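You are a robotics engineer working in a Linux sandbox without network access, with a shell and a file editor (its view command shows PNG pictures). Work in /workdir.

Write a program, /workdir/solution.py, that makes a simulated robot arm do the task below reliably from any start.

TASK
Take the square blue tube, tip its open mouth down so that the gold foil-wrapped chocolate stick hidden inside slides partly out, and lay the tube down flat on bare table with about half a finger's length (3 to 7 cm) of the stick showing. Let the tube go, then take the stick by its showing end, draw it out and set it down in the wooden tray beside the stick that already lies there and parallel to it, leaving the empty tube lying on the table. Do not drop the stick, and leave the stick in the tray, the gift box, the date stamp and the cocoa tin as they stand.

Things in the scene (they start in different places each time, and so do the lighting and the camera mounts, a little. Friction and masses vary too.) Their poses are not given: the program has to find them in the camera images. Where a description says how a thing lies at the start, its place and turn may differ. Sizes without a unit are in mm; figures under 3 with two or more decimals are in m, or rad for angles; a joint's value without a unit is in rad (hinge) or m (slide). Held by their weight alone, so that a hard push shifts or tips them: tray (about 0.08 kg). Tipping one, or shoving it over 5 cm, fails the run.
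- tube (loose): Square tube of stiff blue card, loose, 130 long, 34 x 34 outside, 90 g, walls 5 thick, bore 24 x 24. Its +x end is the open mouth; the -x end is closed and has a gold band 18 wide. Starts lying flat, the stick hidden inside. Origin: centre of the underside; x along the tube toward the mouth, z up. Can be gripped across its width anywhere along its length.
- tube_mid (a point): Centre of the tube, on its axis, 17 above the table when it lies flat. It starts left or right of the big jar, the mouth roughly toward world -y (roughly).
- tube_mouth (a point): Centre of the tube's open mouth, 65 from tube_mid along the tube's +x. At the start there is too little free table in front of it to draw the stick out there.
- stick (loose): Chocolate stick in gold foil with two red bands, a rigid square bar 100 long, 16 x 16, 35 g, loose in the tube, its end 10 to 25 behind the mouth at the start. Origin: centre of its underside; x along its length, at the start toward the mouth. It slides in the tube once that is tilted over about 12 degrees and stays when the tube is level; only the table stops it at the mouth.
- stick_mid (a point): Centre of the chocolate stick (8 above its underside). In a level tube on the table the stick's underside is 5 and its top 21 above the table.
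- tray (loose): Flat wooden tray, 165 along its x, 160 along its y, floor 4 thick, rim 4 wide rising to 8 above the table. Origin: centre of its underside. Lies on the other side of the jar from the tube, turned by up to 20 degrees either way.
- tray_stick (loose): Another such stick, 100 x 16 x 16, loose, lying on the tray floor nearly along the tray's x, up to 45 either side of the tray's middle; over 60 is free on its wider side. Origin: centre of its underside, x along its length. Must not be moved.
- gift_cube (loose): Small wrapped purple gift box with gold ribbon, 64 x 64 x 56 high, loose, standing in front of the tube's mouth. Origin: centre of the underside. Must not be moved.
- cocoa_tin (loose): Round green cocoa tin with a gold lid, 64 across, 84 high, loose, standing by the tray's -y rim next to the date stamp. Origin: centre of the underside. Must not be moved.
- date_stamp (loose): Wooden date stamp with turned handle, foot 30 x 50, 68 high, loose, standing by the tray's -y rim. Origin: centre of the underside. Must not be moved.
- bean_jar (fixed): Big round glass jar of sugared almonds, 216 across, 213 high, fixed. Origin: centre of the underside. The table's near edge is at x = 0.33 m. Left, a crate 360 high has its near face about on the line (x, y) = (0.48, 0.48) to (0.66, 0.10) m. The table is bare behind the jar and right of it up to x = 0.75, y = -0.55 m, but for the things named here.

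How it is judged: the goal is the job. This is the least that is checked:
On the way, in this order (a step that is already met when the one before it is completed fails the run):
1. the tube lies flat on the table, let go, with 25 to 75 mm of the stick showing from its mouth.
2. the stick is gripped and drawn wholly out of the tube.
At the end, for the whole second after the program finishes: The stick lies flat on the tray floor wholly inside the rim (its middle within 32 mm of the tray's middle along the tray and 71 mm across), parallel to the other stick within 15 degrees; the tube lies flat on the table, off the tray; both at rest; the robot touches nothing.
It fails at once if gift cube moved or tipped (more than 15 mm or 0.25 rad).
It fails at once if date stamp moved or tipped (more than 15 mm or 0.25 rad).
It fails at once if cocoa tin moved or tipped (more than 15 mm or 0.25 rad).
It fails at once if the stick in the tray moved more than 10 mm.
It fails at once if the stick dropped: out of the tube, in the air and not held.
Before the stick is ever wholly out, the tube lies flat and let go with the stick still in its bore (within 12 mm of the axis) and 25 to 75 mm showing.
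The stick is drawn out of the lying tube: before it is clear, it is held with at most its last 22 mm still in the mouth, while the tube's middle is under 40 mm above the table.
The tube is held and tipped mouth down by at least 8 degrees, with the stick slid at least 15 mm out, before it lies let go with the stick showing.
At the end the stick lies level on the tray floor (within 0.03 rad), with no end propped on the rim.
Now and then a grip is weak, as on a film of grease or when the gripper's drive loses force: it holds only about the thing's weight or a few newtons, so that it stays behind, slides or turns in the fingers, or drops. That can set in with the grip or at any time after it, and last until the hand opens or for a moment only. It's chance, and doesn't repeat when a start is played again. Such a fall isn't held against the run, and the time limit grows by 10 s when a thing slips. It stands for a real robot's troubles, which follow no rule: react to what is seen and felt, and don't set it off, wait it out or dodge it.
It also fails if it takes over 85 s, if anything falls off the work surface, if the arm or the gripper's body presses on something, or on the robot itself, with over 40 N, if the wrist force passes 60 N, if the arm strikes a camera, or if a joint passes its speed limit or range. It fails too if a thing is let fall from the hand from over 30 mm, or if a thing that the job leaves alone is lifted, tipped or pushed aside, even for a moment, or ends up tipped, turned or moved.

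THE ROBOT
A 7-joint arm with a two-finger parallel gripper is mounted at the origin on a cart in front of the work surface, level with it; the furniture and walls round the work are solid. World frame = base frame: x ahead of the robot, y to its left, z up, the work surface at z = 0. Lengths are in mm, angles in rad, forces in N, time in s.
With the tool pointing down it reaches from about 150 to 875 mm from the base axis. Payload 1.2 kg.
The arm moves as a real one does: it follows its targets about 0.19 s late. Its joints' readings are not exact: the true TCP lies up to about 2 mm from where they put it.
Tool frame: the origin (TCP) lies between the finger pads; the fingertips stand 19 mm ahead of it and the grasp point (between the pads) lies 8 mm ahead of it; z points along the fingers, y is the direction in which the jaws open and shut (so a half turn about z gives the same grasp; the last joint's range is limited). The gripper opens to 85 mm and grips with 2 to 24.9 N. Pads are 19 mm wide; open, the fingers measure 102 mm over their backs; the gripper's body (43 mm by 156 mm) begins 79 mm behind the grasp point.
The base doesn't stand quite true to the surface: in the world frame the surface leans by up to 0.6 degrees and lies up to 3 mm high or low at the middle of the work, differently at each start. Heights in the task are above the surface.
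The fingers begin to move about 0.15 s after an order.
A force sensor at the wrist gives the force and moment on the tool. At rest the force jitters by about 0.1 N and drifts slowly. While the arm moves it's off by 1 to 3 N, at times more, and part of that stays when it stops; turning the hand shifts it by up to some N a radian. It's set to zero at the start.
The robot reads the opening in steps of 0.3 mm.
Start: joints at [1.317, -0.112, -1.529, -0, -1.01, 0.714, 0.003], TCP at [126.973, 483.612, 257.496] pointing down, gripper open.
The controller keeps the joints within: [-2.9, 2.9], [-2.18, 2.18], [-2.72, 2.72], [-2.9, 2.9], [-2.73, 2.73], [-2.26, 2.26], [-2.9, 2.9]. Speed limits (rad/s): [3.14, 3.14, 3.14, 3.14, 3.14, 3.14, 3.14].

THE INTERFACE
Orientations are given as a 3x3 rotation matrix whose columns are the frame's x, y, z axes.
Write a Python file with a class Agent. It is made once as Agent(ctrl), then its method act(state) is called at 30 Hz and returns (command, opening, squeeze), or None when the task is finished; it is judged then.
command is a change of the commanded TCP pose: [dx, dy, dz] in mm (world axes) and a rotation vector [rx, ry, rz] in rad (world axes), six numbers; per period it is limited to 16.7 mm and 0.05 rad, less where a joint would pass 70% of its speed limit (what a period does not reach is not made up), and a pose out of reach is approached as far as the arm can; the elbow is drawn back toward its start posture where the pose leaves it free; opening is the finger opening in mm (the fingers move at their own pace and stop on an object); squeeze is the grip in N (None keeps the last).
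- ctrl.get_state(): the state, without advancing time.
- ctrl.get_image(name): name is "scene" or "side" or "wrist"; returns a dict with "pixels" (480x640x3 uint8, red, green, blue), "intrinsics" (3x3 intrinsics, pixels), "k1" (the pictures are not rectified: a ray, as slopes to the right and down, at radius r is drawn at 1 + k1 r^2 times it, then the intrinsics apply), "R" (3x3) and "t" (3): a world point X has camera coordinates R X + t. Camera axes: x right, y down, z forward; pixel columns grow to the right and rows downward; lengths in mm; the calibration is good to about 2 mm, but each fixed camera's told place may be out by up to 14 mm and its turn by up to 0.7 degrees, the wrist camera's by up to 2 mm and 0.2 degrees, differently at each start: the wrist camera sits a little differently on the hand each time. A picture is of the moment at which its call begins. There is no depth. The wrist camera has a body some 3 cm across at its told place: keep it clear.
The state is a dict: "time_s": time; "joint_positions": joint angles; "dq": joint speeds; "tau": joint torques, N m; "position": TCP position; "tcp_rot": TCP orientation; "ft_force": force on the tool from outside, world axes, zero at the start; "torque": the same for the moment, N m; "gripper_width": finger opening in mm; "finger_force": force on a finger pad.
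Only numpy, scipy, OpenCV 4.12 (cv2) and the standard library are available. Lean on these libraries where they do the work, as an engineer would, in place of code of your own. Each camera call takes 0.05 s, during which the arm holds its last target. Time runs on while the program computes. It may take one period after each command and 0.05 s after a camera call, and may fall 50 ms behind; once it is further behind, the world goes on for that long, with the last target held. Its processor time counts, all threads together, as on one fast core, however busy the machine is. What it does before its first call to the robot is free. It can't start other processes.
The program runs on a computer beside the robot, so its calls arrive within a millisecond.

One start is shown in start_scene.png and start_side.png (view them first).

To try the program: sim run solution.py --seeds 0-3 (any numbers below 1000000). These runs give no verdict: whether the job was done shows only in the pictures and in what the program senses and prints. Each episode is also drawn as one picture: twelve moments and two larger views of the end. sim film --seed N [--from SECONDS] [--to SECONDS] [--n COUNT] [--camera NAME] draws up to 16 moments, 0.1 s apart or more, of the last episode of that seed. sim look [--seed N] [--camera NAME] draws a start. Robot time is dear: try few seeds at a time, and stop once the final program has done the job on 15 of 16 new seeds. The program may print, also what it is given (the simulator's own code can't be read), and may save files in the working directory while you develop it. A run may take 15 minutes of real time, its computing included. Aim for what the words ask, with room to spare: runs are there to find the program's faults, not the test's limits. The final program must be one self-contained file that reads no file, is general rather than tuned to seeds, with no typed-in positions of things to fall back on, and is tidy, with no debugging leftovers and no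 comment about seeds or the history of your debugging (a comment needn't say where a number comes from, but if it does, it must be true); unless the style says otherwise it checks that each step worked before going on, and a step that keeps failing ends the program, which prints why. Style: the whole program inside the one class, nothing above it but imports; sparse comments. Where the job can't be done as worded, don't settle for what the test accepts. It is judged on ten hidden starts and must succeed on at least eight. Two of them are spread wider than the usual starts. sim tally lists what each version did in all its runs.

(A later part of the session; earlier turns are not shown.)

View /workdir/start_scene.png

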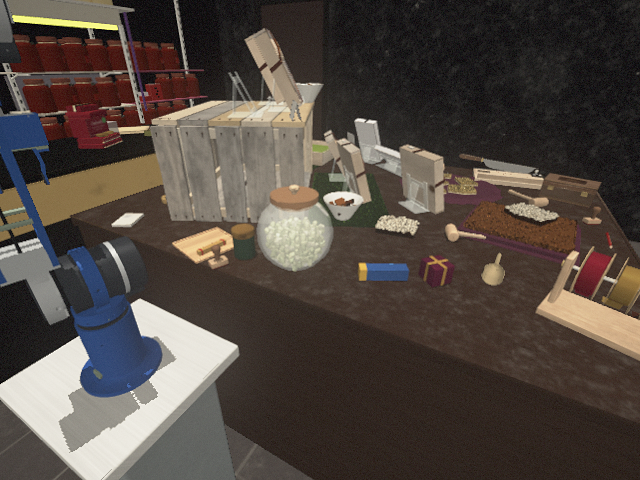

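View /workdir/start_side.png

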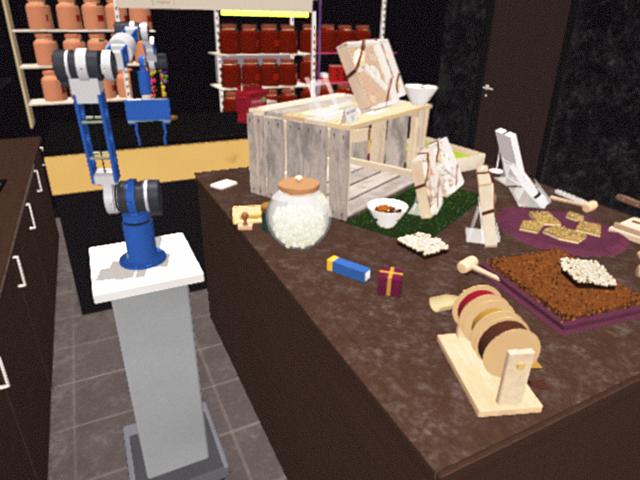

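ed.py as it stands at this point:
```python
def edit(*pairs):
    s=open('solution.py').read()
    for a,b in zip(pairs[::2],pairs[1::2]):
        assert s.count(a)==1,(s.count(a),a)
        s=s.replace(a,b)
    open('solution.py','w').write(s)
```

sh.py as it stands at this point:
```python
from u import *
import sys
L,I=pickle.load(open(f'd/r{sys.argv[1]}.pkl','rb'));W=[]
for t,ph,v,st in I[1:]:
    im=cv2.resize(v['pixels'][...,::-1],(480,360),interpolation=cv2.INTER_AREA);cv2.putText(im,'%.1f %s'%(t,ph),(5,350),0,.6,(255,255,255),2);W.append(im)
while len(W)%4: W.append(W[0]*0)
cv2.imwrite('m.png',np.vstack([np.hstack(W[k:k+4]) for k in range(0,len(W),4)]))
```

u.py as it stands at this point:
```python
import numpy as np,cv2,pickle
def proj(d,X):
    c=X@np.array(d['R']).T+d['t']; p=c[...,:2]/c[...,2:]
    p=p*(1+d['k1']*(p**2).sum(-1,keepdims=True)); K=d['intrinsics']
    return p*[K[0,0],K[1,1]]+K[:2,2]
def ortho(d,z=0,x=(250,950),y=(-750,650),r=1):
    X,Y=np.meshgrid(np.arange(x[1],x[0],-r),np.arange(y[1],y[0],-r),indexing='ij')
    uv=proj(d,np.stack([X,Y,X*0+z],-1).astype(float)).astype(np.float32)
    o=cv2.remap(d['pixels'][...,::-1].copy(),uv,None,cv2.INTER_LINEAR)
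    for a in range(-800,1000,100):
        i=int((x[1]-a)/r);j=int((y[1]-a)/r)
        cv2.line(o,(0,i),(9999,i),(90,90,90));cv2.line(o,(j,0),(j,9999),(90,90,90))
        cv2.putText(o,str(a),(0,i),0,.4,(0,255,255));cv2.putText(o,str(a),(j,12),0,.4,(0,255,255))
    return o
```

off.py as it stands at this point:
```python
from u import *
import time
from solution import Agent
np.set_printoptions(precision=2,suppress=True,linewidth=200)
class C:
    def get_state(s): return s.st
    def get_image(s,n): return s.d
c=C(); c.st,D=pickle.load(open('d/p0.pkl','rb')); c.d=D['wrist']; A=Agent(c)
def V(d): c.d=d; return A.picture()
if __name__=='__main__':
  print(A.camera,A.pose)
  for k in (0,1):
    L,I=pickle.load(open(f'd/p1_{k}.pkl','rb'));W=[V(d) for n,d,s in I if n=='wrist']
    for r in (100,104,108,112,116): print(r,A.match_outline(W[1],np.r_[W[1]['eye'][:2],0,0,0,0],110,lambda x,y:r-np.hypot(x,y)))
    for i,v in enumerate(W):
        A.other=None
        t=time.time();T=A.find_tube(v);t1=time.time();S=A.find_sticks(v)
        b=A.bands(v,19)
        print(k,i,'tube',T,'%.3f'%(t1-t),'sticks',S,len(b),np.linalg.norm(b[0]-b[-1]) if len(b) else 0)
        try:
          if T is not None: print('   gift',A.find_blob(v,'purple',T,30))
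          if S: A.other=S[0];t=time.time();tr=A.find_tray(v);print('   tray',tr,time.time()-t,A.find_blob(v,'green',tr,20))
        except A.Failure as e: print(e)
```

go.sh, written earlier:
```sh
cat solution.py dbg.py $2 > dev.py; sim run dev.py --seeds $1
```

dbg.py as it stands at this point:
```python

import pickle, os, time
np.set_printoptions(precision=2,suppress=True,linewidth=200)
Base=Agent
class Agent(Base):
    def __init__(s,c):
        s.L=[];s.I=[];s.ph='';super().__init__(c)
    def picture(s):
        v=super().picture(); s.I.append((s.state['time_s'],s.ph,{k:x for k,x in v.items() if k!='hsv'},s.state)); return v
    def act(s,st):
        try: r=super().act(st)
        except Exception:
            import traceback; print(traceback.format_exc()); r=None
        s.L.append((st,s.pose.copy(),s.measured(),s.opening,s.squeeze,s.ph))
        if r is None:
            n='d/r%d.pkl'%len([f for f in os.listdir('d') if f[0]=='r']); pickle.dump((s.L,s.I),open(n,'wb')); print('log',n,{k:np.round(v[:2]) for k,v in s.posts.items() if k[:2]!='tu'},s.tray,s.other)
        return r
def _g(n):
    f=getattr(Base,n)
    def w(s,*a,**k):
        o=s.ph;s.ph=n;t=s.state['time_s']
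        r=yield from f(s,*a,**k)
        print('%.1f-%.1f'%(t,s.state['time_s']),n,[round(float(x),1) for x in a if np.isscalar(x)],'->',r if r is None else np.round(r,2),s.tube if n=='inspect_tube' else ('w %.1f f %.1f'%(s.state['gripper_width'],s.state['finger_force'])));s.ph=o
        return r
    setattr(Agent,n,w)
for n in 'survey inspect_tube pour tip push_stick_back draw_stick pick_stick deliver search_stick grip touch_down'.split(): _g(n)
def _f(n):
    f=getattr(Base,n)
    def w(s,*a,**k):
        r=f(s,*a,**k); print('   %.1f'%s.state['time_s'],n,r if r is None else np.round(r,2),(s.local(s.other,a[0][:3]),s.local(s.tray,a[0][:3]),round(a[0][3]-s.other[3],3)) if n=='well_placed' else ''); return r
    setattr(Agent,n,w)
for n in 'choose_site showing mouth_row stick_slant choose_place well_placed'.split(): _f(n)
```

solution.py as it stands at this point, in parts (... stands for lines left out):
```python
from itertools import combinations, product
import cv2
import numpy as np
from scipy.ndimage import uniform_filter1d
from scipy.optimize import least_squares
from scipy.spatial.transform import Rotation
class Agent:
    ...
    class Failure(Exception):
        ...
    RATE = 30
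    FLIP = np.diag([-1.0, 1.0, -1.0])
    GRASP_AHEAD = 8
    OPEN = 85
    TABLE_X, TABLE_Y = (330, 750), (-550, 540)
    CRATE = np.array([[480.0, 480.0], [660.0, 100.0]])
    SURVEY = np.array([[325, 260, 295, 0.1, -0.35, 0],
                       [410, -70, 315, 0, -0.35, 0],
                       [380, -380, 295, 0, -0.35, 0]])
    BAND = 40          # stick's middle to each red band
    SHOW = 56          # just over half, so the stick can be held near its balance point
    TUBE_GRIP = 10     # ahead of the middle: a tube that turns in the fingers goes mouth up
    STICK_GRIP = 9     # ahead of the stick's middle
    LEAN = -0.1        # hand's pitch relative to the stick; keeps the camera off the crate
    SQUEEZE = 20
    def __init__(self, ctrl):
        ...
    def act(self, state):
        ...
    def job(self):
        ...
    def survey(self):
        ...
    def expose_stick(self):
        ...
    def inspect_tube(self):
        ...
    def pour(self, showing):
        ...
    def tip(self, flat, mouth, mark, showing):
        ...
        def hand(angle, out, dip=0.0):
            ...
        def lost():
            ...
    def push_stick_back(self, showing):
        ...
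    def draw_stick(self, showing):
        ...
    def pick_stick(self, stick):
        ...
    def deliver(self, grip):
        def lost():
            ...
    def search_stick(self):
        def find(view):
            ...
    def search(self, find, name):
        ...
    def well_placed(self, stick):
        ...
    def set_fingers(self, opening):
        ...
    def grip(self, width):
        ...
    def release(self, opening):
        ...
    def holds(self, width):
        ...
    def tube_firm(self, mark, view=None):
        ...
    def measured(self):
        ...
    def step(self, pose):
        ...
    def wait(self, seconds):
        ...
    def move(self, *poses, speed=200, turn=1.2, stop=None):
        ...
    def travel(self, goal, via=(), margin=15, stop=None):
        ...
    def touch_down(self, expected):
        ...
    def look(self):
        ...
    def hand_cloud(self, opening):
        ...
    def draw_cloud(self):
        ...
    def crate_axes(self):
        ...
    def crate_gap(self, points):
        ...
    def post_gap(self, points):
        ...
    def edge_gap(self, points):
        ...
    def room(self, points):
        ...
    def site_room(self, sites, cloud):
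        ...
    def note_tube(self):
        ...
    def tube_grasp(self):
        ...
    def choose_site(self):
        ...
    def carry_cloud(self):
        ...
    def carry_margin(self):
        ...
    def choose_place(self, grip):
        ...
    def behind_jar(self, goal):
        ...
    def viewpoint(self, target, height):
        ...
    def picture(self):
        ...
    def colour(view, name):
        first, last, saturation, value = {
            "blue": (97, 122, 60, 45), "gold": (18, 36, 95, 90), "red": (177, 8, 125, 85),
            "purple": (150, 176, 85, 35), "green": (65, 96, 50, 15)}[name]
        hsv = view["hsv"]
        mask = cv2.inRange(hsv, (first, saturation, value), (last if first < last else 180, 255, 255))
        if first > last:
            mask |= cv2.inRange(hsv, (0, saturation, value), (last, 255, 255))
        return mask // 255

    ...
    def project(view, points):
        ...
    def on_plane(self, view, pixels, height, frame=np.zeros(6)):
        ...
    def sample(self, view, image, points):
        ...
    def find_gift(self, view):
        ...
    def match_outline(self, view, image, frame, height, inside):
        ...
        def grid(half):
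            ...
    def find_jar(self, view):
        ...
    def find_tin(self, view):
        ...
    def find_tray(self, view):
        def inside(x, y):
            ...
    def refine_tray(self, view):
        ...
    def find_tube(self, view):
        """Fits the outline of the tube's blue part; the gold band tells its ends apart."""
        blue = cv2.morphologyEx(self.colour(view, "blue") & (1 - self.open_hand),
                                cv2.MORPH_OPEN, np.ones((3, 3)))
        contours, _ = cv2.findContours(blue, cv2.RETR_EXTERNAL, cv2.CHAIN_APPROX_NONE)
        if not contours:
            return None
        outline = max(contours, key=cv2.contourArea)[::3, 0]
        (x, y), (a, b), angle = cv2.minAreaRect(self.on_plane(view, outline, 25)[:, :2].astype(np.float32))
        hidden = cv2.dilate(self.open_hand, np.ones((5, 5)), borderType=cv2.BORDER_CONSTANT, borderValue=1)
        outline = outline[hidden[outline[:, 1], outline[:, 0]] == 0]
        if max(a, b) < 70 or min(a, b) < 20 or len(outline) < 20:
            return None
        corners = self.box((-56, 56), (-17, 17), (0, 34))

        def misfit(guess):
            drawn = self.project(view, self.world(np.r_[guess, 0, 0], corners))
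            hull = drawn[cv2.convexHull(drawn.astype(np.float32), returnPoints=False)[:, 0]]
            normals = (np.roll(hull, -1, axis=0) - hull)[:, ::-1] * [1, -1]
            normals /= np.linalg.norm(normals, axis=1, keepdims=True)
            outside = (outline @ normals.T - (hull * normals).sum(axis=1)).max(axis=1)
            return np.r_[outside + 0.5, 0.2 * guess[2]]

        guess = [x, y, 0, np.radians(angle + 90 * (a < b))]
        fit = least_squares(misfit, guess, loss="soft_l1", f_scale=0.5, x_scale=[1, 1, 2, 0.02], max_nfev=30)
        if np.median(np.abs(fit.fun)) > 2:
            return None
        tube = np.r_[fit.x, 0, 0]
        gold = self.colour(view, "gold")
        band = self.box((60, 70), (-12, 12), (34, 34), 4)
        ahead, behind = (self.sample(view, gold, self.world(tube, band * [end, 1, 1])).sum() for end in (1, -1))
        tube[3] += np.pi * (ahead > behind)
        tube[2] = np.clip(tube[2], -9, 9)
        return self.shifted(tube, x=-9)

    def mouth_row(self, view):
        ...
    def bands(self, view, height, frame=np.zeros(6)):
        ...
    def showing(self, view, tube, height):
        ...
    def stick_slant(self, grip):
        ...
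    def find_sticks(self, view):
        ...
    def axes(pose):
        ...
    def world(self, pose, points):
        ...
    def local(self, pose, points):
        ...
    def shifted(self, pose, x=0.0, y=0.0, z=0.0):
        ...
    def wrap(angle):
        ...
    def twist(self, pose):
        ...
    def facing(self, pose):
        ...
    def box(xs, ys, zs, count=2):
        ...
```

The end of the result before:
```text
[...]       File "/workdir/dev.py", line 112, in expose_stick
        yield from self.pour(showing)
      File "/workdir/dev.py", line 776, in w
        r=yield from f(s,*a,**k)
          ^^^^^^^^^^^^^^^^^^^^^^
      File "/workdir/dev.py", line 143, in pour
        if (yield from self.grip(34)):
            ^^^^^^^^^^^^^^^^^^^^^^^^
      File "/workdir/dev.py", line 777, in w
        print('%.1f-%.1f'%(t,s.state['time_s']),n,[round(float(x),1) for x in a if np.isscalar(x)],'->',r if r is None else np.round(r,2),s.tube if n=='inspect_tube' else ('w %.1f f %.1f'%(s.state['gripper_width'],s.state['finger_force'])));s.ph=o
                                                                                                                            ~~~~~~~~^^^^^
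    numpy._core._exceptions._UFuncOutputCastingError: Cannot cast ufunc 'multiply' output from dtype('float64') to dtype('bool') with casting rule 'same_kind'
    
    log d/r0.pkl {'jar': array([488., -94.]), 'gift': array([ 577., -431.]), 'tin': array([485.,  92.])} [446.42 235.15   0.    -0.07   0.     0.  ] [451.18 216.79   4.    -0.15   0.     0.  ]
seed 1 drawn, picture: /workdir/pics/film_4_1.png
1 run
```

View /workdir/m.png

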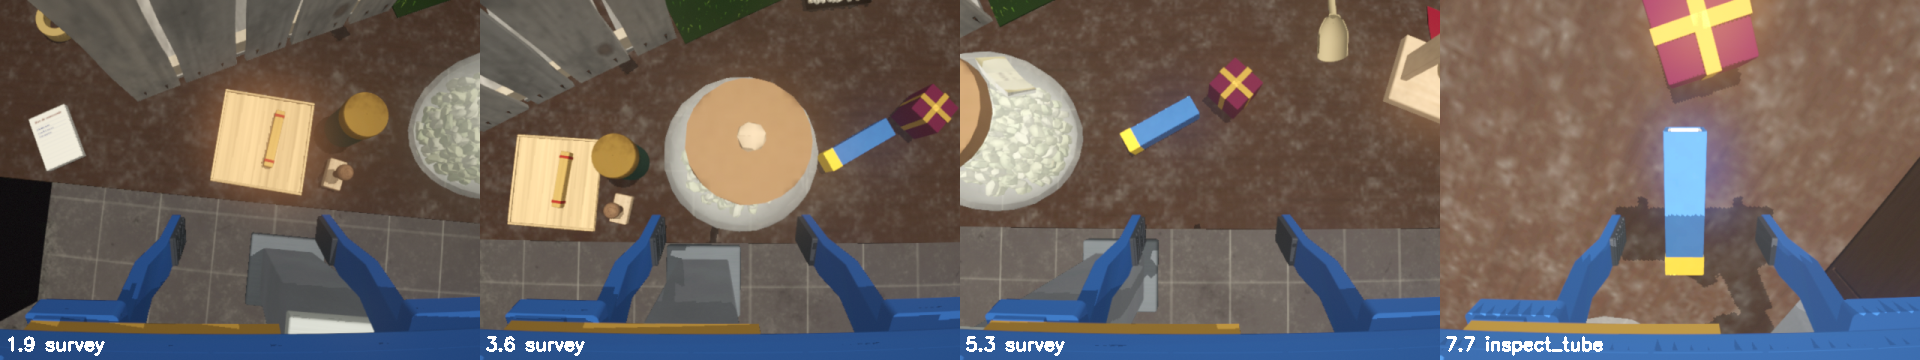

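```bash
cd /workdir; sed -i 's/np.round(r,2)/np.round(np.array(r,float),2)/' dbg.py; python3 - <<'E'
from ed import edit
edit('''        outline = max(contours, key=cv2.contourArea)[::3, 0]
''','''        rim = cv2.polylines(np.zeros_like(blue), [cv2.convexHull(max(contours, key=cv2.contourArea))], True, 1)
        outline = np.argwhere(rim & cv2.dilate(blue, np.ones((9, 9))))[::3, ::-1]
''','"blue": (97, 122, 60, 45)','"blue": (92, 120, 70, 55)',', "green": (65, 96, 50, 15)','')
E
sh go.sh 1; python3 sh.py 1
```

View /workdir/m.png

```text
seed 1: ran (35.89 s, 0.17 s of it while the program computed)
  peaks (forces smoothed over 0.04 s; joint_speed as a share of its limit): {'wrist_N': 10.69, 'joint_speed': 0.53}
  printed:
    0.1-5.3 survey [] -> None w 84.6 f 0.0
       7.7 showing 0.0 
    5.3-7.7 inspect_tube [] -> 0.0 [ 519.12 -309.31    2.88    5.22    0.      0.  ]
       7.7 choose_site [ 510.   -295.      2.88   -1.85    0.      0.  ] 
    8.8-9.5 grip [34.0] -> 1.0 w 34.0 f 20.0
       9.5 mouth_row 189.0 
       10.2 mouth_row 188.0 
    11.2-12.9 touch_down [20.7] -> [ 507.54 -303.76   21.34   -1.85    0.     -0.  ] w 34.0 f 20.0
       12.9 mouth_row 188.0 
       15.2 mouth_row 203.0 
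    16.6-17.7 touch_down [21.3] -> [ 500.49 -328.79   21.26   -1.85   -0.      0.  ] w 34.0 f 20.0
    12.9-17.7 tip [189.0, 0.0] -> None w 34.0 f 20.0
    7.7-18.7 pour [0.0] -> None w 58.0 f 0.0
       20.7 showing 39.36 
    18.7-20.7 inspect_tube [] -> 39.36 [ 503.8  -322.57   -0.1     4.44    0.      0.  ]
    22.3-23.0 grip [16.0] -> 1.0 w 15.8 f 20.0
       24.7 stick_slant 0.1 
    20.7-24.7 draw_stick [39.4] -> 25.64 w 15.8 f 20.0
       24.7 choose_place [476.51 253.45  18.    -0.15  -0.1    0.  ] 
       29.2 choose_place [477.23 254.17  18.    -0.15  -0.1    0.  ] 
       29.2 stick_slant 0.1 
    30.6-32.1 touch_down [18.0] -> [477.23 254.17  18.24  -0.15  -0.1    0.  ] w 15.8 f 6.0
    24.7-33.5 deliver [25.6] -> None w 26.0 f 0.0
       34.5 well_placed 1.0 (array([-9.38, 40.27,  0.  ]), array([-0.13, 22.89,  4.  ]), np.float64(-0.002))
    33.5-34.5 search_stick [] -> [448.56 258.73   4.    -0.15   0.     0.  ] w 84.6 f 0.0
       34.5 well_placed 1.0 (array([-9.38, 40.27,  0.  ]), array([-0.13, 22.89,  4.  ]), np.float64(-0.002))
    Done: the stick lies in the tray.
    log d/r1.pkl {'jar': array([488., -94.]), 'gift': array([ 577., -431.]), 'tin': array([485.,  92.])} [447.14 235.88   0.    -0.07   0.     0.  ] [451.9  217.51   4.    -0.15   0.     0.  ]
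seed 1 drawn, picture: /workdir/pics/film_5_1.png
1 run
```

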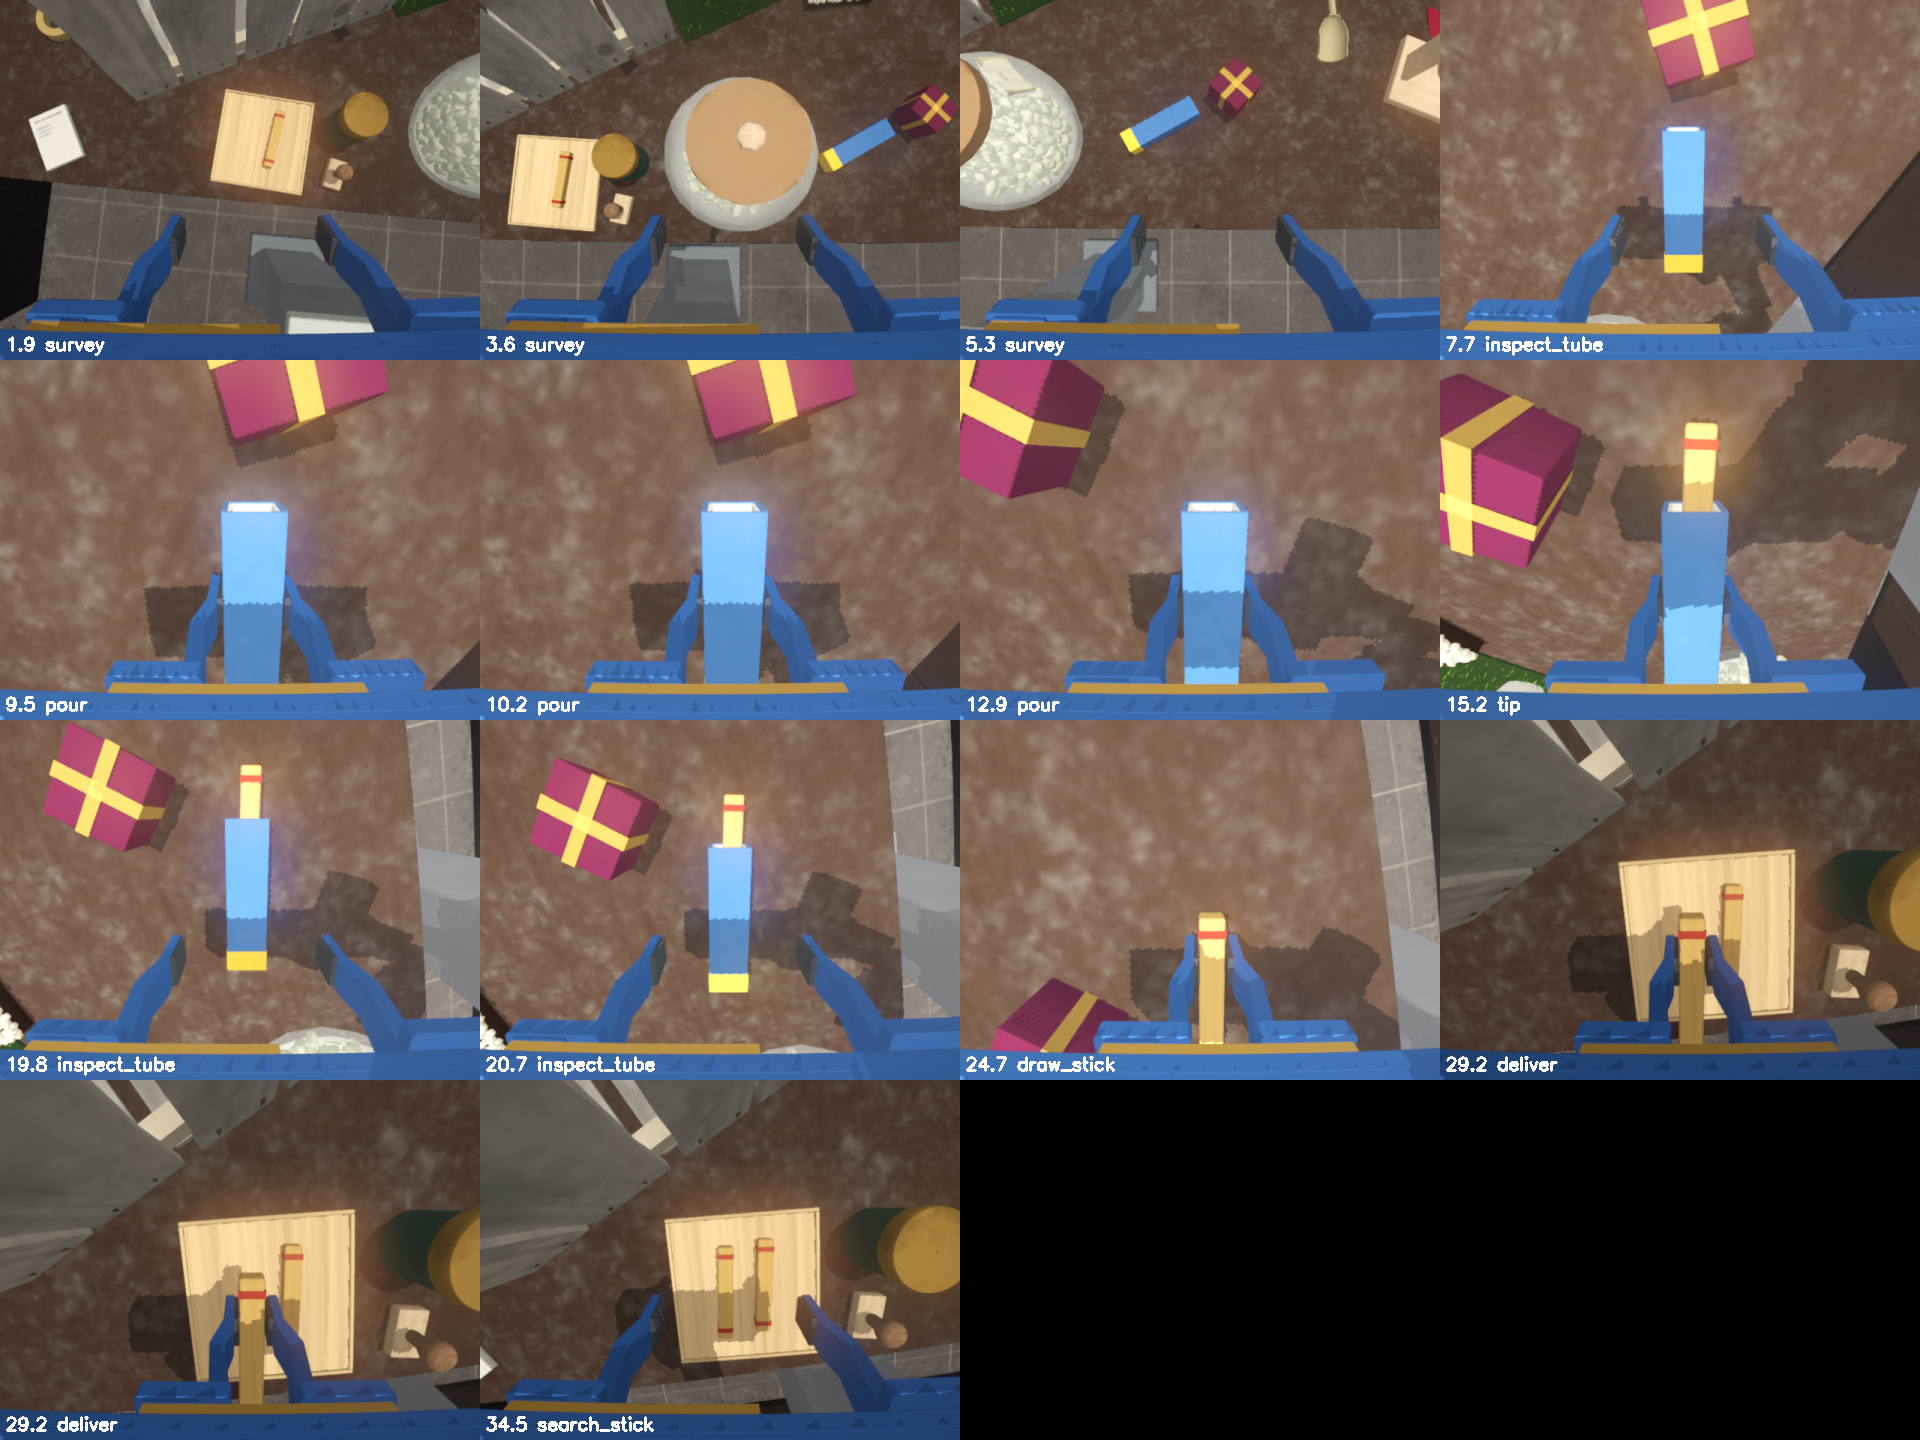

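```bash
cd /workdir; cat > tr.py <<'E'
from u import *
import sys
np.set_printoptions(precision=2,suppress=True,linewidth=200)
L,I=pickle.load(open(f'd/r{sys.argv[1]}.pkl','rb'))
for st,p,m,o,sq,ph in L[::int(sys.argv[4])]:
    if float(sys.argv[2])<st['time_s']<float(sys.argv[3]): print('%.2f'%st['time_s'],ph[:6],m[:5],(m-p)[:3],st['ft_force'],'%.1f %.1f'%(st['gripper_width'],st['finger_force']))
E
python3 tr.py 1 11.2 18.2 2;python3 tr.py 1 30.6 32.7 2
python3 - <<'E'
from off import *
L,I=pickle.load(open('d/r1.pkl','rb'))
O=[]
for i,(x,y) in ((4,(324,200)),(8,(316,150)),(10,(336,140)),(11,(336,290))):
    v=V(I[i][2]); im=v['pixels'][...,::-1].copy()
    a=cv2.resize(im[y-60:y+60,x-50:x+50],None,fx=5,fy=5,interpolation=0)
    for n,c_ in(('blue',(0,255,0)),('red',(0,0,0))):
        m=cv2.resize(A.colour(v,n)[y-60:y+60,x-50:x+50],None,fx=5,fy=5,interpolation=0); cv2.drawContours(a,cv2.findContours(m,1,1)[0],-1,c_)
    O.append(a); print(np.median(v['hsv'][A.colour(v,'red')>0],axis=0))
cv2.imwrite('m.png',np.hstack(O))
E
```

View /workdir/m.png

```text
11.26 touch_ [ 510.15 -304.9    35.28   -1.78    0.  ] [ 2.62 -1.15  2.63] [-1.74  3.35 -1.15] 34.0 20.0
11.32 touch_ [ 509.61 -304.45   35.1    -1.81    0.  ] [ 2.08 -0.69  2.45] [-2.1   3.81 -1.39] 34.0 20.0
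11.39 touch_ [ 509.3  -304.14   34.84   -1.83    0.  ] [ 1.77 -0.38  2.19] [-1.63  3.04 -1.64] 34.0 20.0
11.46 touch_ [ 509.1  -303.98   34.22   -1.84    0.  ] [ 1.56 -0.22  1.57] [-1.76  2.94 -1.36] 34.0 20.0
11.53 touch_ [ 508.47 -303.6    33.38   -1.84    0.  ] [0.94 0.16 1.08] [-1.85  2.71 -1.66] 34.0 20.0
11.59 touch_ [ 507.87 -303.2    32.64   -1.84    0.  ] [0.34 0.56 1.04] [-2.36  3.18 -1.47] 34.0 20.0
11.66 touch_ [ 507.59 -303.04   32.07   -1.84    0.  ] [0.05 0.72 1.17] [-2.03  2.82 -1.39] 34.0 20.0
11.72 touch_ [ 507.33 -302.86   31.55   -1.84    0.  ] [-0.2   0.9   1.35] [-2.12  2.79 -1.39] 34.0 20.0
11.79 touch_ [ 507.09 -302.73   31.06   -1.84    0.  ] [-0.45  1.03  1.56] [-1.92  3.15 -1.6 ] 34.0 20.0
11.86 touch_ [ 506.99 -302.68   30.62   -1.84    0.  ] [-0.55  1.08  1.82] [-2.28  3.05 -1.3 ] 34.0 20.0
11.93 touch_ [ 507.19 -302.81   30.3    -1.84    0.  ] [-0.35  0.95  2.2 ] [-1.9   2.97 -1.29] 34.0 20.0
11.99 touch_ [ 507.37 -302.92   30.01   -1.84    0.  ] [-0.16  0.84  2.61] [-1.69  2.63 -1.37] 34.0 20.0
12.06 touch_ [ 507.53 -303.     29.49   -1.84    0.  ] [-0.    0.76  2.79] [-1.86  3.07 -1.2 ] 34.0 20.0
12.12 touch_ [ 507.51 -302.98   28.55   -1.84    0.  ] [-0.02  0.78  2.55] [-1.62  3.02 -1.6 ] 34.0 20.0
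12.19 touch_ [ 507.33 -302.88   27.42   -1.84    0.  ] [-0.21  0.88  2.12] [-2.24  3.38 -1.13] 34.0 20.0
12.26 touch_ [ 507.24 -302.81   26.31   -1.84    0.  ] [-0.3   0.95  1.71] [-2.07  3.61 -1.25] 34.0 20.0
12.32 touch_ [ 507.2  -302.8    25.31   -1.84    0.  ] [-0.34  0.96  1.41] [-1.74  2.94 -1.39] 34.0 20.0
12.39 touch_ [ 507.14 -302.75   24.34   -1.84    0.  ] [-0.4   1.01  1.13] [-1.78  2.88 -1.38] 34.0 20.0
12.46 touch_ [ 507.12 -302.77   23.5    -1.84    0.  ] [-0.42  0.99  1.  ] [-2.21  3.16 -1.  ] 34.0 20.0
12.53 touch_ [ 507.09 -302.76   22.69   -1.84    0.  ] [-0.45  1.    0.89] [-2.23  3.17 -0.87] 34.0 20.0
12.59 touch_ [ 507.09 -302.73   21.93   -1.84    0.  ] [-0.44  1.03  0.83] [-1.87  3.7  -1.07] 34.0 20.0
12.66 touch_ [ 507.09 -302.73   21.2    -1.84    0.  ] [-0.44  1.03  0.8 ] [-2.21  3.46  0.04] 34.0 20.0
12.72 touch_ [ 507.14 -302.69   21.05   -1.84    0.  ] [-0.4   1.07  1.35] [-2.66  3.77  1.82] 34.0 20.0
12.79 touch_ [ 507.21 -302.68   20.95   -1.84    0.  ] [-0.32  1.08 -0.39] [-3.08  4.1   2.91] 34.0 20.0
12.86 touch_ [ 507.21 -302.64   20.89   -1.84    0.  ] [-0.33  1.12 -0.45] [-3.38  4.24  4.41] 34.0 20.0
12.93 tip [ 507.21 -302.66   20.88   -1.84    0.  ] [-0.25  1.38 -0.49] [-3.3   4.2   4.36] 34.0 20.0
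13.04 tip [ 507.22 -302.65   20.86   -1.84    0.  ] [ 0.17  2.81 -0.65] [-3.56  4.45  5.26] 34.0 20.0
13.11 tip [ 507.23 -302.64   20.88   -1.84    0.  ] [ 0.89  5.38 -0.88] [-3.67  4.59  5.46] 34.0 20.0
13.18 tip [ 507.2  -302.65   20.85   -1.84    0.  ] [ 1.9   9.06 -1.28] [-3.75  4.79  6.9 ] 34.0 20.0
13.24 tip [ 507.22 -302.65   20.82   -1.84    0.  ] [ 3.28 13.88 -1.8 ] [-3.91  4.81  9.69] 34.0 20.0
13.31 tip [ 507.3  -302.69   20.8    -1.84    0.  ] [ 4.68 18.56 -2.28] [-3.47  5.5   9.64] 34.0 20.0
13.38 tip [ 507.32 -303.12   20.77   -1.83    0.01] [ 5.71 21.7  -2.68] [-1.67  9.6   9.49] 34.0 20.0
13.44 tip [ 507.36 -307.01   20.8    -1.83    0.01] [ 6.44 20.25 -2.88] [-2.07  6.54  6.82] 34.0 20.0
13.51 tip [ 506.79 -311.11   20.83   -1.83    0.01] [ 6.24 17.45 -2.98] [-1.05  6.88  6.45] 34.0 20.0
13.57 tip [ 505.91 -314.49   20.86   -1.83    0.01] [ 5.42 14.32 -3.08] [-1.05  6.13  5.83] 34.0 20.0
13.64 tip [ 505.13 -317.02   20.84   -1.83    0.01] [ 4.67 11.92 -3.55] [-0.7   6.27  5.01] 34.0 20.0
13.71 tip [ 504.54 -318.77   20.86   -1.83    0.01] [ 4.15 10.4  -4.37] [-1.02  6.1   4.57] 34.0 20.0
13.78 tip [ 504.08 -319.96   20.91   -1.83    0.01] [ 3.8   9.57 -5.5 ] [-0.58  5.8   3.23] 34.0 20.0
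13.84 tip [ 503.24 -321.6    21.12   -1.83    0.02] [ 3.1   8.43 -6.85] [-0.74  5.06  1.94] 34.0 20.0
13.91 tip [ 502.09 -323.15   21.9    -1.83    0.03] [ 2.12  7.47 -7.71] [-0.99  4.43  1.81] 34.0 20.0
13.97 tip [ 501.16 -324.79   23.     -1.83    0.05] [ 1.37  6.49 -8.22] [-1.28  4.48  1.73] 34.0 20.0
14.04 tip [ 500.51 -326.23   24.29   -1.83    0.07] [ 0.93  5.78 -8.53] [-1.26  3.75  2.02] 34.0 20.0
14.11 tip [ 500.18 -327.23   25.7    -1.83    0.1 ] [ 0.82  5.59 -8.71] [-1.22  3.91  1.77] 34.0 20.0
14.18 tip [ 499.91 -328.17   27.19   -1.83    0.13] [ 0.8   5.53 -8.95] [-0.85  4.3   2.63] 34.0 20.0
14.24 tip [ 499.73 -329.02   28.72   -1.84    0.16] [ 0.89  5.63 -9.3 ] [-1.62  3.99  2.38] 34.0 20.0
14.31 tip [ 499.52 -329.91   30.22   -1.84    0.19] [ 0.96  5.75 -9.86] [-1.7   3.75  1.33] 34.0 20.0
14.38 tip [ 499.28 -330.92   31.73   -1.84    0.22] [  1.02   5.83 -10.56] [-2.06  3.63  1.2 ] 34.0 20.0
14.44 tip [ 498.31 -332.54   33.1    -1.84    0.24] [  0.38   5.36 -11.49] [-1.67  4.09 -0.52] 34.0 20.0
14.51 tip [ 496.84 -334.62   34.54   -1.84    0.27] [ -0.75   4.5  -12.33] [-1.96  3.69 -1.39] 34.0 20.0
14.57 tip [ 495.62 -336.14   36.12   -1.84    0.3 ] [ -1.66   4.07 -12.7 ] [-2.58  3.62 -1.32] 34.0 20.0
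14.64 tip [ 494.48 -337.89   37.99   -1.84    0.33] [ -2.56   3.15 -12.29] [-2.07  3.1  -0.59] 34.0 20.0
14.71 tip [ 493.25 -340.43   39.95   -1.84    0.36] [ -3.64   1.18 -11.27] [-2.15  2.88 -0.8 ] 34.0 20.0
14.78 tip [ 493.11 -341.05   42.19   -1.85    0.38] [-3.7   0.83 -9.47] [-1.55  2.33 -1.57] 34.0 20.0
14.84 tip [ 493.78 -340.24   44.75   -1.85    0.41] [-3.02  1.66 -6.96] [-2.14  3.03 -0.57] 34.0 20.0
14.91 tip [ 494.68 -340.28   46.78   -1.85    0.42] [-2.12  1.62 -4.93] [-2.23  2.25 -0.62] 34.0 20.0
14.97 tip [ 495.41 -339.71   48.38   -1.84    0.43] [-1.39  2.19 -3.33] [-2.16  2.22 -0.5 ] 34.0 20.0
15.04 tip [ 496.22 -339.11   49.51   -1.84    0.43] [-0.59  2.79 -2.2 ] [-2.1   2.24 -0.75] 34.0 20.0
15.11 tip [ 496.73 -338.53   50.16   -1.84    0.44] [-0.08  3.37 -1.55] [-2.29  1.89 -0.68] 34.0 20.0
15.18 tip [ 497.02 -338.13   50.57   -1.84    0.44] [ 0.22  3.77 -1.14] [-2.3   2.26 -0.79] 34.0 20.0
15.24 tip [ 497.16 -337.99   50.77   -1.84    0.44] [0.03 0.41 0.17] [-2.14  2.41 -0.94] 34.0 20.0
15.36 tip [ 497.25 -337.78   50.96   -1.84    0.44] [0.12 1.2  1.05] [-2.2   2.33 -0.93] 34.0 20.0
15.43 tip [ 497.3  -337.79   50.95   -1.84    0.44] [0.09 1.49 2.24] [-2.04  2.29 -0.82] 34.0 20.0
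15.49 tip [ 497.13 -337.89   50.78   -1.84    0.44] [-0.24  1.42  3.77] [-2.26  2.41 -0.61] 34.0 20.0
15.56 tip [ 497.44 -339.06   49.71   -1.84    0.43] [-0.16  0.01  4.83] [-2.51  2.47 -0.68] 34.0 20.0
15.62 tip [ 498.25 -340.7    48.31   -1.85    0.42] [ 0.31 -2.85  5.5 ] [-2.56  2.16 -0.93] 34.0 20.0
15.69 tip [ 497.98 -340.52   46.57   -1.85    0.4 ] [-0.28 -3.82  5.69] [-2.4   2.74 -1.37] 34.0 20.0
15.76 tip [ 497.95 -339.72   44.55   -1.85    0.38] [-0.62 -4.1   5.43] [-2.2   3.29 -1.6 ] 34.0 20.0
15.82 tip [ 498.1  -338.57   42.64   -1.85    0.35] [-0.76 -3.96  5.15] [-2.2   2.8  -1.39] 34.0 20.0
15.89 tip [ 498.33 -337.39   40.87   -1.85    0.32] [-0.79 -3.73  4.95] [-2.24  2.61 -1.34] 34.0 20.0
15.96 tip [ 498.6  -336.36   39.18   -1.85    0.29] [-0.77 -3.57  4.82] [-2.21  2.46 -0.34] 34.0 20.0
16.02 tip [ 498.88 -335.36   37.54   -1.85    0.26] [-0.72 -3.38  4.76] [-2.55  2.83 -0.71] 34.0 20.0
16.09 tip [ 499.07 -334.55   35.89   -1.85    0.23] [-0.74 -3.3   4.71] [-2.73  2.09 -1.27] 34.0 20.0
16.16 tip [ 499.23 -333.71   34.27   -1.85    0.2 ] [-0.76 -3.12  4.71] [-2.35  3.56 -0.94] 34.0 20.0
16.23 tip [ 499.27 -332.94   32.54   -1.85    0.17] [-0.88 -2.93  4.61] [-2.66  3.21 -1.24] 34.0 20.0
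16.29 tip [ 499.34 -332.3    30.84   -1.85    0.14] [-0.95 -2.8   4.46] [-1.85  3.36 -0.97] 34.0 20.0
16.36 tip [ 499.42 -331.78   29.18   -1.85    0.11] [-0.97 -2.62  3.98] [-2.37  3.11 -1.29] 34.0 20.0
16.43 tip [ 499.55 -331.19   27.62   -1.85    0.09] [-0.9  -2.27  3.24] [-1.82  2.74 -1.16] 34.0 20.0
16.49 tip [ 500.1  -330.08   26.22   -1.85    0.06] [-0.39 -1.27  2.29] [-2.61  2.83 -1.54] 34.0 20.0
16.56 touch_ [ 501.83 -327.48   25.17   -1.85    0.04] [1.34 1.3  1.34] [-1.32  4.13 -2.12] 34.0 20.0
16.62 touch_ [ 503.15 -325.57   24.31   -1.84    0.03] [2.66 3.22 0.47] [-0.87  4.89 -1.15] 34.0 20.0
16.69 touch_ [ 502.22 -327.1    23.79   -1.84    0.02] [ 1.72  1.69 -0.05] [-1.76  2.63 -1.2 ] 34.0 20.0
16.76 touch_ [ 501.33 -328.54   23.54   -1.84    0.01] [ 0.84  0.25 -0.3 ] [-2.17  3.11 -1.3 ] 34.0 20.0
16.82 touch_ [ 500.7  -329.37   23.42   -1.84    0.01] [ 0.21 -0.59 -0.42] [-2.12  3.27 -1.78] 34.0 20.0
16.89 touch_ [ 500.05 -330.07   23.37   -1.85    0.  ] [-0.45 -1.28  0.24] [-1.69  3.22 -1.43] 34.0 20.0
16.96 touch_ [ 499.34 -330.66   23.3    -1.85    0.  ] [-1.16 -1.88  0.87] [-1.86  3.09 -0.99] 34.0 20.0
17.02 touch_ [ 498.74 -331.4    23.06   -1.85    0.  ] [-1.76 -2.61  1.32] [-2.18  3.22 -1.22] 34.0 20.0
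17.09 touch_ [ 498.51 -332.53   22.87   -1.85    0.  ] [-1.98 -3.74  1.83] [-2.01  3.16 -1.54] 34.0 20.0
17.16 touch_ [ 498.09 -333.68   22.65   -1.85    0.  ] [-2.41 -4.9   2.31] [-1.79  3.71 -1.2 ] 34.0 20.0
17.23 touch_ [ 498.28 -333.71   22.38   -1.85    0.  ] [-2.21 -4.92  2.74] [-1.45  4.41 -1.94] 34.0 20.0
17.29 touch_ [ 498.66 -333.57   22.1    -1.85    0.  ] [-1.83 -4.78  3.16] [-1.87  3.11 -1.44] 34.0 20.0
17.36 touch_ [ 498.94 -333.51   21.85   -1.85    0.  ] [-1.55 -4.73  3.62] [-2.02  2.67 -1.69] 34.0 20.0
17.43 touch_ [ 499.22 -333.51   21.35   -1.85    0.  ] [-1.27 -4.73  3.82] [-2.24  2.77 -0.73] 34.0 20.0
17.49 touch_ [ 499.69 -333.56   21.12   -1.84    0.  ] [-0.8  -4.78  4.28] [-2.38  2.32  1.72] 34.0 20.0
17.56 touch_ [ 499.74 -333.58   20.92   -1.84   -0.  ] [-0.75 -4.79 -0.34] [-3.12  2.66  4.9 ] 34.0 20.0
17.62 touch_ [ 499.75 -333.58   20.89   -1.84   -0.  ] [-0.74 -4.79 -0.37] [-3.28  2.78  6.65] 34.0 20.0
17.69 pour [ 499.77 -333.6    20.91   -1.84   -0.  ] [-0.72 -4.81 -0.35] [-3.08  2.86  6.35] 34.0 20.0
17.76 pour [ 499.8  -333.61   20.92   -1.84   -0.  ] [-0.69 -4.83 -0.34] [-2.89  2.63  6.04] 34.0 20.0
17.82 pour [ 499.77 -333.6    20.91   -1.84   -0.  ] [-0.72 -4.81 -0.35] [-2.76  2.49  5.81] 34.0 20.0
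17.89 pour [ 500.71 -332.83   20.07   -1.84    0.  ] [ 0.22 -4.04 -1.19] [-0.73  4.77 -0.35] 36.8 0.0
17.96 pour [ 500.83 -332.     20.48   -1.84    0.  ] [ 0.33 -3.21 -0.79] [-2.35  2.78  0.14] 43.9 0.0
18.02 pour [ 500.32 -330.79   20.31   -1.84    0.  ] [-0.17 -2.01 -0.95] [-1.69  3.74 -0.04] 52.1 0.0
18.09 pour [ 499.88 -330.27   20.09   -1.84    0.  ] [-0.61 -1.48 -1.73] [-1.82  2.68 -0.46] 56.6 0.0
18.16 pour [ 500.1  -330.37   20.26   -1.84    0.  ] [-0.39 -1.58 -4.33] [-1.77  3.12  0.29] 57.7 0.0
30.61 touch_ [476.95 253.23  28.41  -0.15  -0.1 ] [-0.28 -0.95  1.41] [-2.25  0.5  -0.13] 15.8 6.0
30.68 touch_ [476.87 253.2   27.11  -0.15  -0.1 ] [-0.36 -0.97  0.11] [-2.36  0.47 -0.54] 15.8 6.0
30.74 touch_ [476.82 253.21  26.28  -0.15  -0.1 ] [-0.41 -0.96 -0.72] [-2.67  0.44 -0.68] 15.8 6.0
30.81 touch_ [476.87 253.24  25.91  -0.15  -0.1 ] [-0.36 -0.93 -1.09] [-2.49  0.18 -0.3 ] 15.8 6.0
30.88 touch_ [476.91 253.28  25.72  -0.15  -0.1 ] [-0.32 -0.9  -1.28] [-2.35  0.41 -0.5 ] 15.8 6.0
30.94 touch_ [476.93 253.28  25.64  -0.15  -0.1 ] [-0.3  -0.89 -0.66] [-2.3   0.4  -0.76] 15.8 6.0
31.01 touch_ [476.95 253.31  25.57  -0.15  -0.1 ] [-0.28 -0.87 -0.03] [-2.33  0.27 -0.49] 15.8 6.0
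31.07 touch_ [477.01 253.35  25.34  -0.15  -0.1 ] [-0.22 -0.83  0.44] [-2.14  0.36 -0.59] 15.8 6.0
31.14 touch_ [476.97 253.3   24.8   -0.15  -0.1 ] [-0.26 -0.87  0.6 ] [-2.54  0.26 -0.74] 15.8 6.0
31.21 touch_ [476.92 253.29  24.18  -0.15  -0.1 ] [-0.31 -0.88  0.68] [-2.46  0.61 -0.56] 15.8 6.0
31.27 touch_ [476.89 253.26  23.5   -0.15  -0.1 ] [-0.34 -0.91  0.7 ] [-2.22  0.03 -0.15] 15.8 6.0
31.34 touch_ [476.87 253.28  22.8   -0.15  -0.1 ] [-0.36 -0.89  0.7 ] [-2.68  0.14 -0.42] 15.8 6.0
31.41 touch_ [476.88 253.26  22.11  -0.15  -0.1 ] [-0.35 -0.92  0.71] [-2.37  0.   -0.2 ] 15.8 6.0
31.48 touch_ [476.86 253.26  21.39  -0.15  -0.1 ] [-0.37 -0.92  0.69] [-2.33  0.33 -0.38] 15.8 6.0
31.54 touch_ [476.87 253.27  20.72  -0.15  -0.1 ] [-0.36 -0.9   0.72] [-2.31  0.25 -0.61] 15.8 6.0
31.61 touch_ [476.87 253.27  20.02  -0.15  -0.1 ] [-0.36 -0.9   0.72] [-2.61  0.1  -0.54] 15.8 6.0
31.68 touch_ [476.87 253.27  19.32  -0.15  -0.1 ] [-0.36 -0.9   0.72] [-2.5   0.32 -0.83] 15.8 6.0
31.74 touch_ [476.89 253.26  18.66  -0.15  -0.1 ] [-0.34 -0.91  0.76] [-2.69  0.    0.29] 15.8 6.0
31.81 touch_ [476.99 253.36  18.17  -0.15  -0.1 ] [-0.24 -0.81  0.97] [-2.92  0.31  0.15] 15.8 6.0
31.88 touch_ [477.07 253.39  17.96  -0.15  -0.1 ] [-0.16 -0.79  1.46] [-3.47  0.14  2.43] 15.8 6.0
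31.94 touch_ [477.06 253.39  17.91  -0.15  -0.1 ] [-0.17 -0.79 -0.33] [-4.41 -0.19  5.98] 15.8 6.0
32.01 touch_ [477.07 253.38  17.93  -0.15  -0.1 ] [-0.16 -0.79 -0.31] [-4.7  -0.32  6.76] 15.8 6.0
32.08 delive [477.07 253.38  17.93  -0.15  -0.1 ] [-0.16 -0.79 -0.31] [-4.71 -0.18  6.76] 15.8 6.0
32.14 delive [477.08 253.4   17.93  -0.15  -0.1 ] [-0.15 -0.77 -0.31] [-4.54 -0.24  6.69] 15.8 20.0
32.21 delive [477.07 253.39  17.91  -0.15  -0.1 ] [-0.16 -0.78 -0.33] [-4.63 -0.26  6.8 ] 15.8 20.0
32.27 delive [478.   253.89  17.22  -0.15  -0.1 ] [ 0.78 -0.28 -1.02] [-2.25  0.4  -0.26] 18.7 0.0
32.34 delive [477.06 253.38  16.67  -0.15  -0.1 ] [-0.17 -0.79 -2.05] [-3.23  0.16  0.13] 24.1 0.0
32.41 delive [477.22 253.44  16.51  -0.15  -0.1 ] [-0.01 -0.74 -4.62] [-2.46  0.66 -0.01] 25.5 0.0
32.48 delive [477.14 253.42  16.45  -0.15  -0.1 ] [-0.09 -0.75 -9.01] [-2.54  0.51  0.1 ] 25.8 0.0
32.54 delive [476.6  253.07  16.4   -0.15  -0.1 ] [ -0.63  -1.1  -15.32] [-2.2   0.76  0.03] 26.0 0.0
32.61 delive [474.69 251.81  16.76  -0.15  -0.09] [ -2.54  -2.36 -23.15] [-2.44 -0.1  -0.49] 26.0 0.0
32.67 delive [473.41 250.98  19.64  -0.15  -0.09] [ -3.82  -3.19 -28.93] [-2.83  0.12 -0.54] 26.0 0.0
[  8. 126. 178.]
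[  8. 158. 255.]
[  4. 156. 255.]
[  4. 161. 255.]
```

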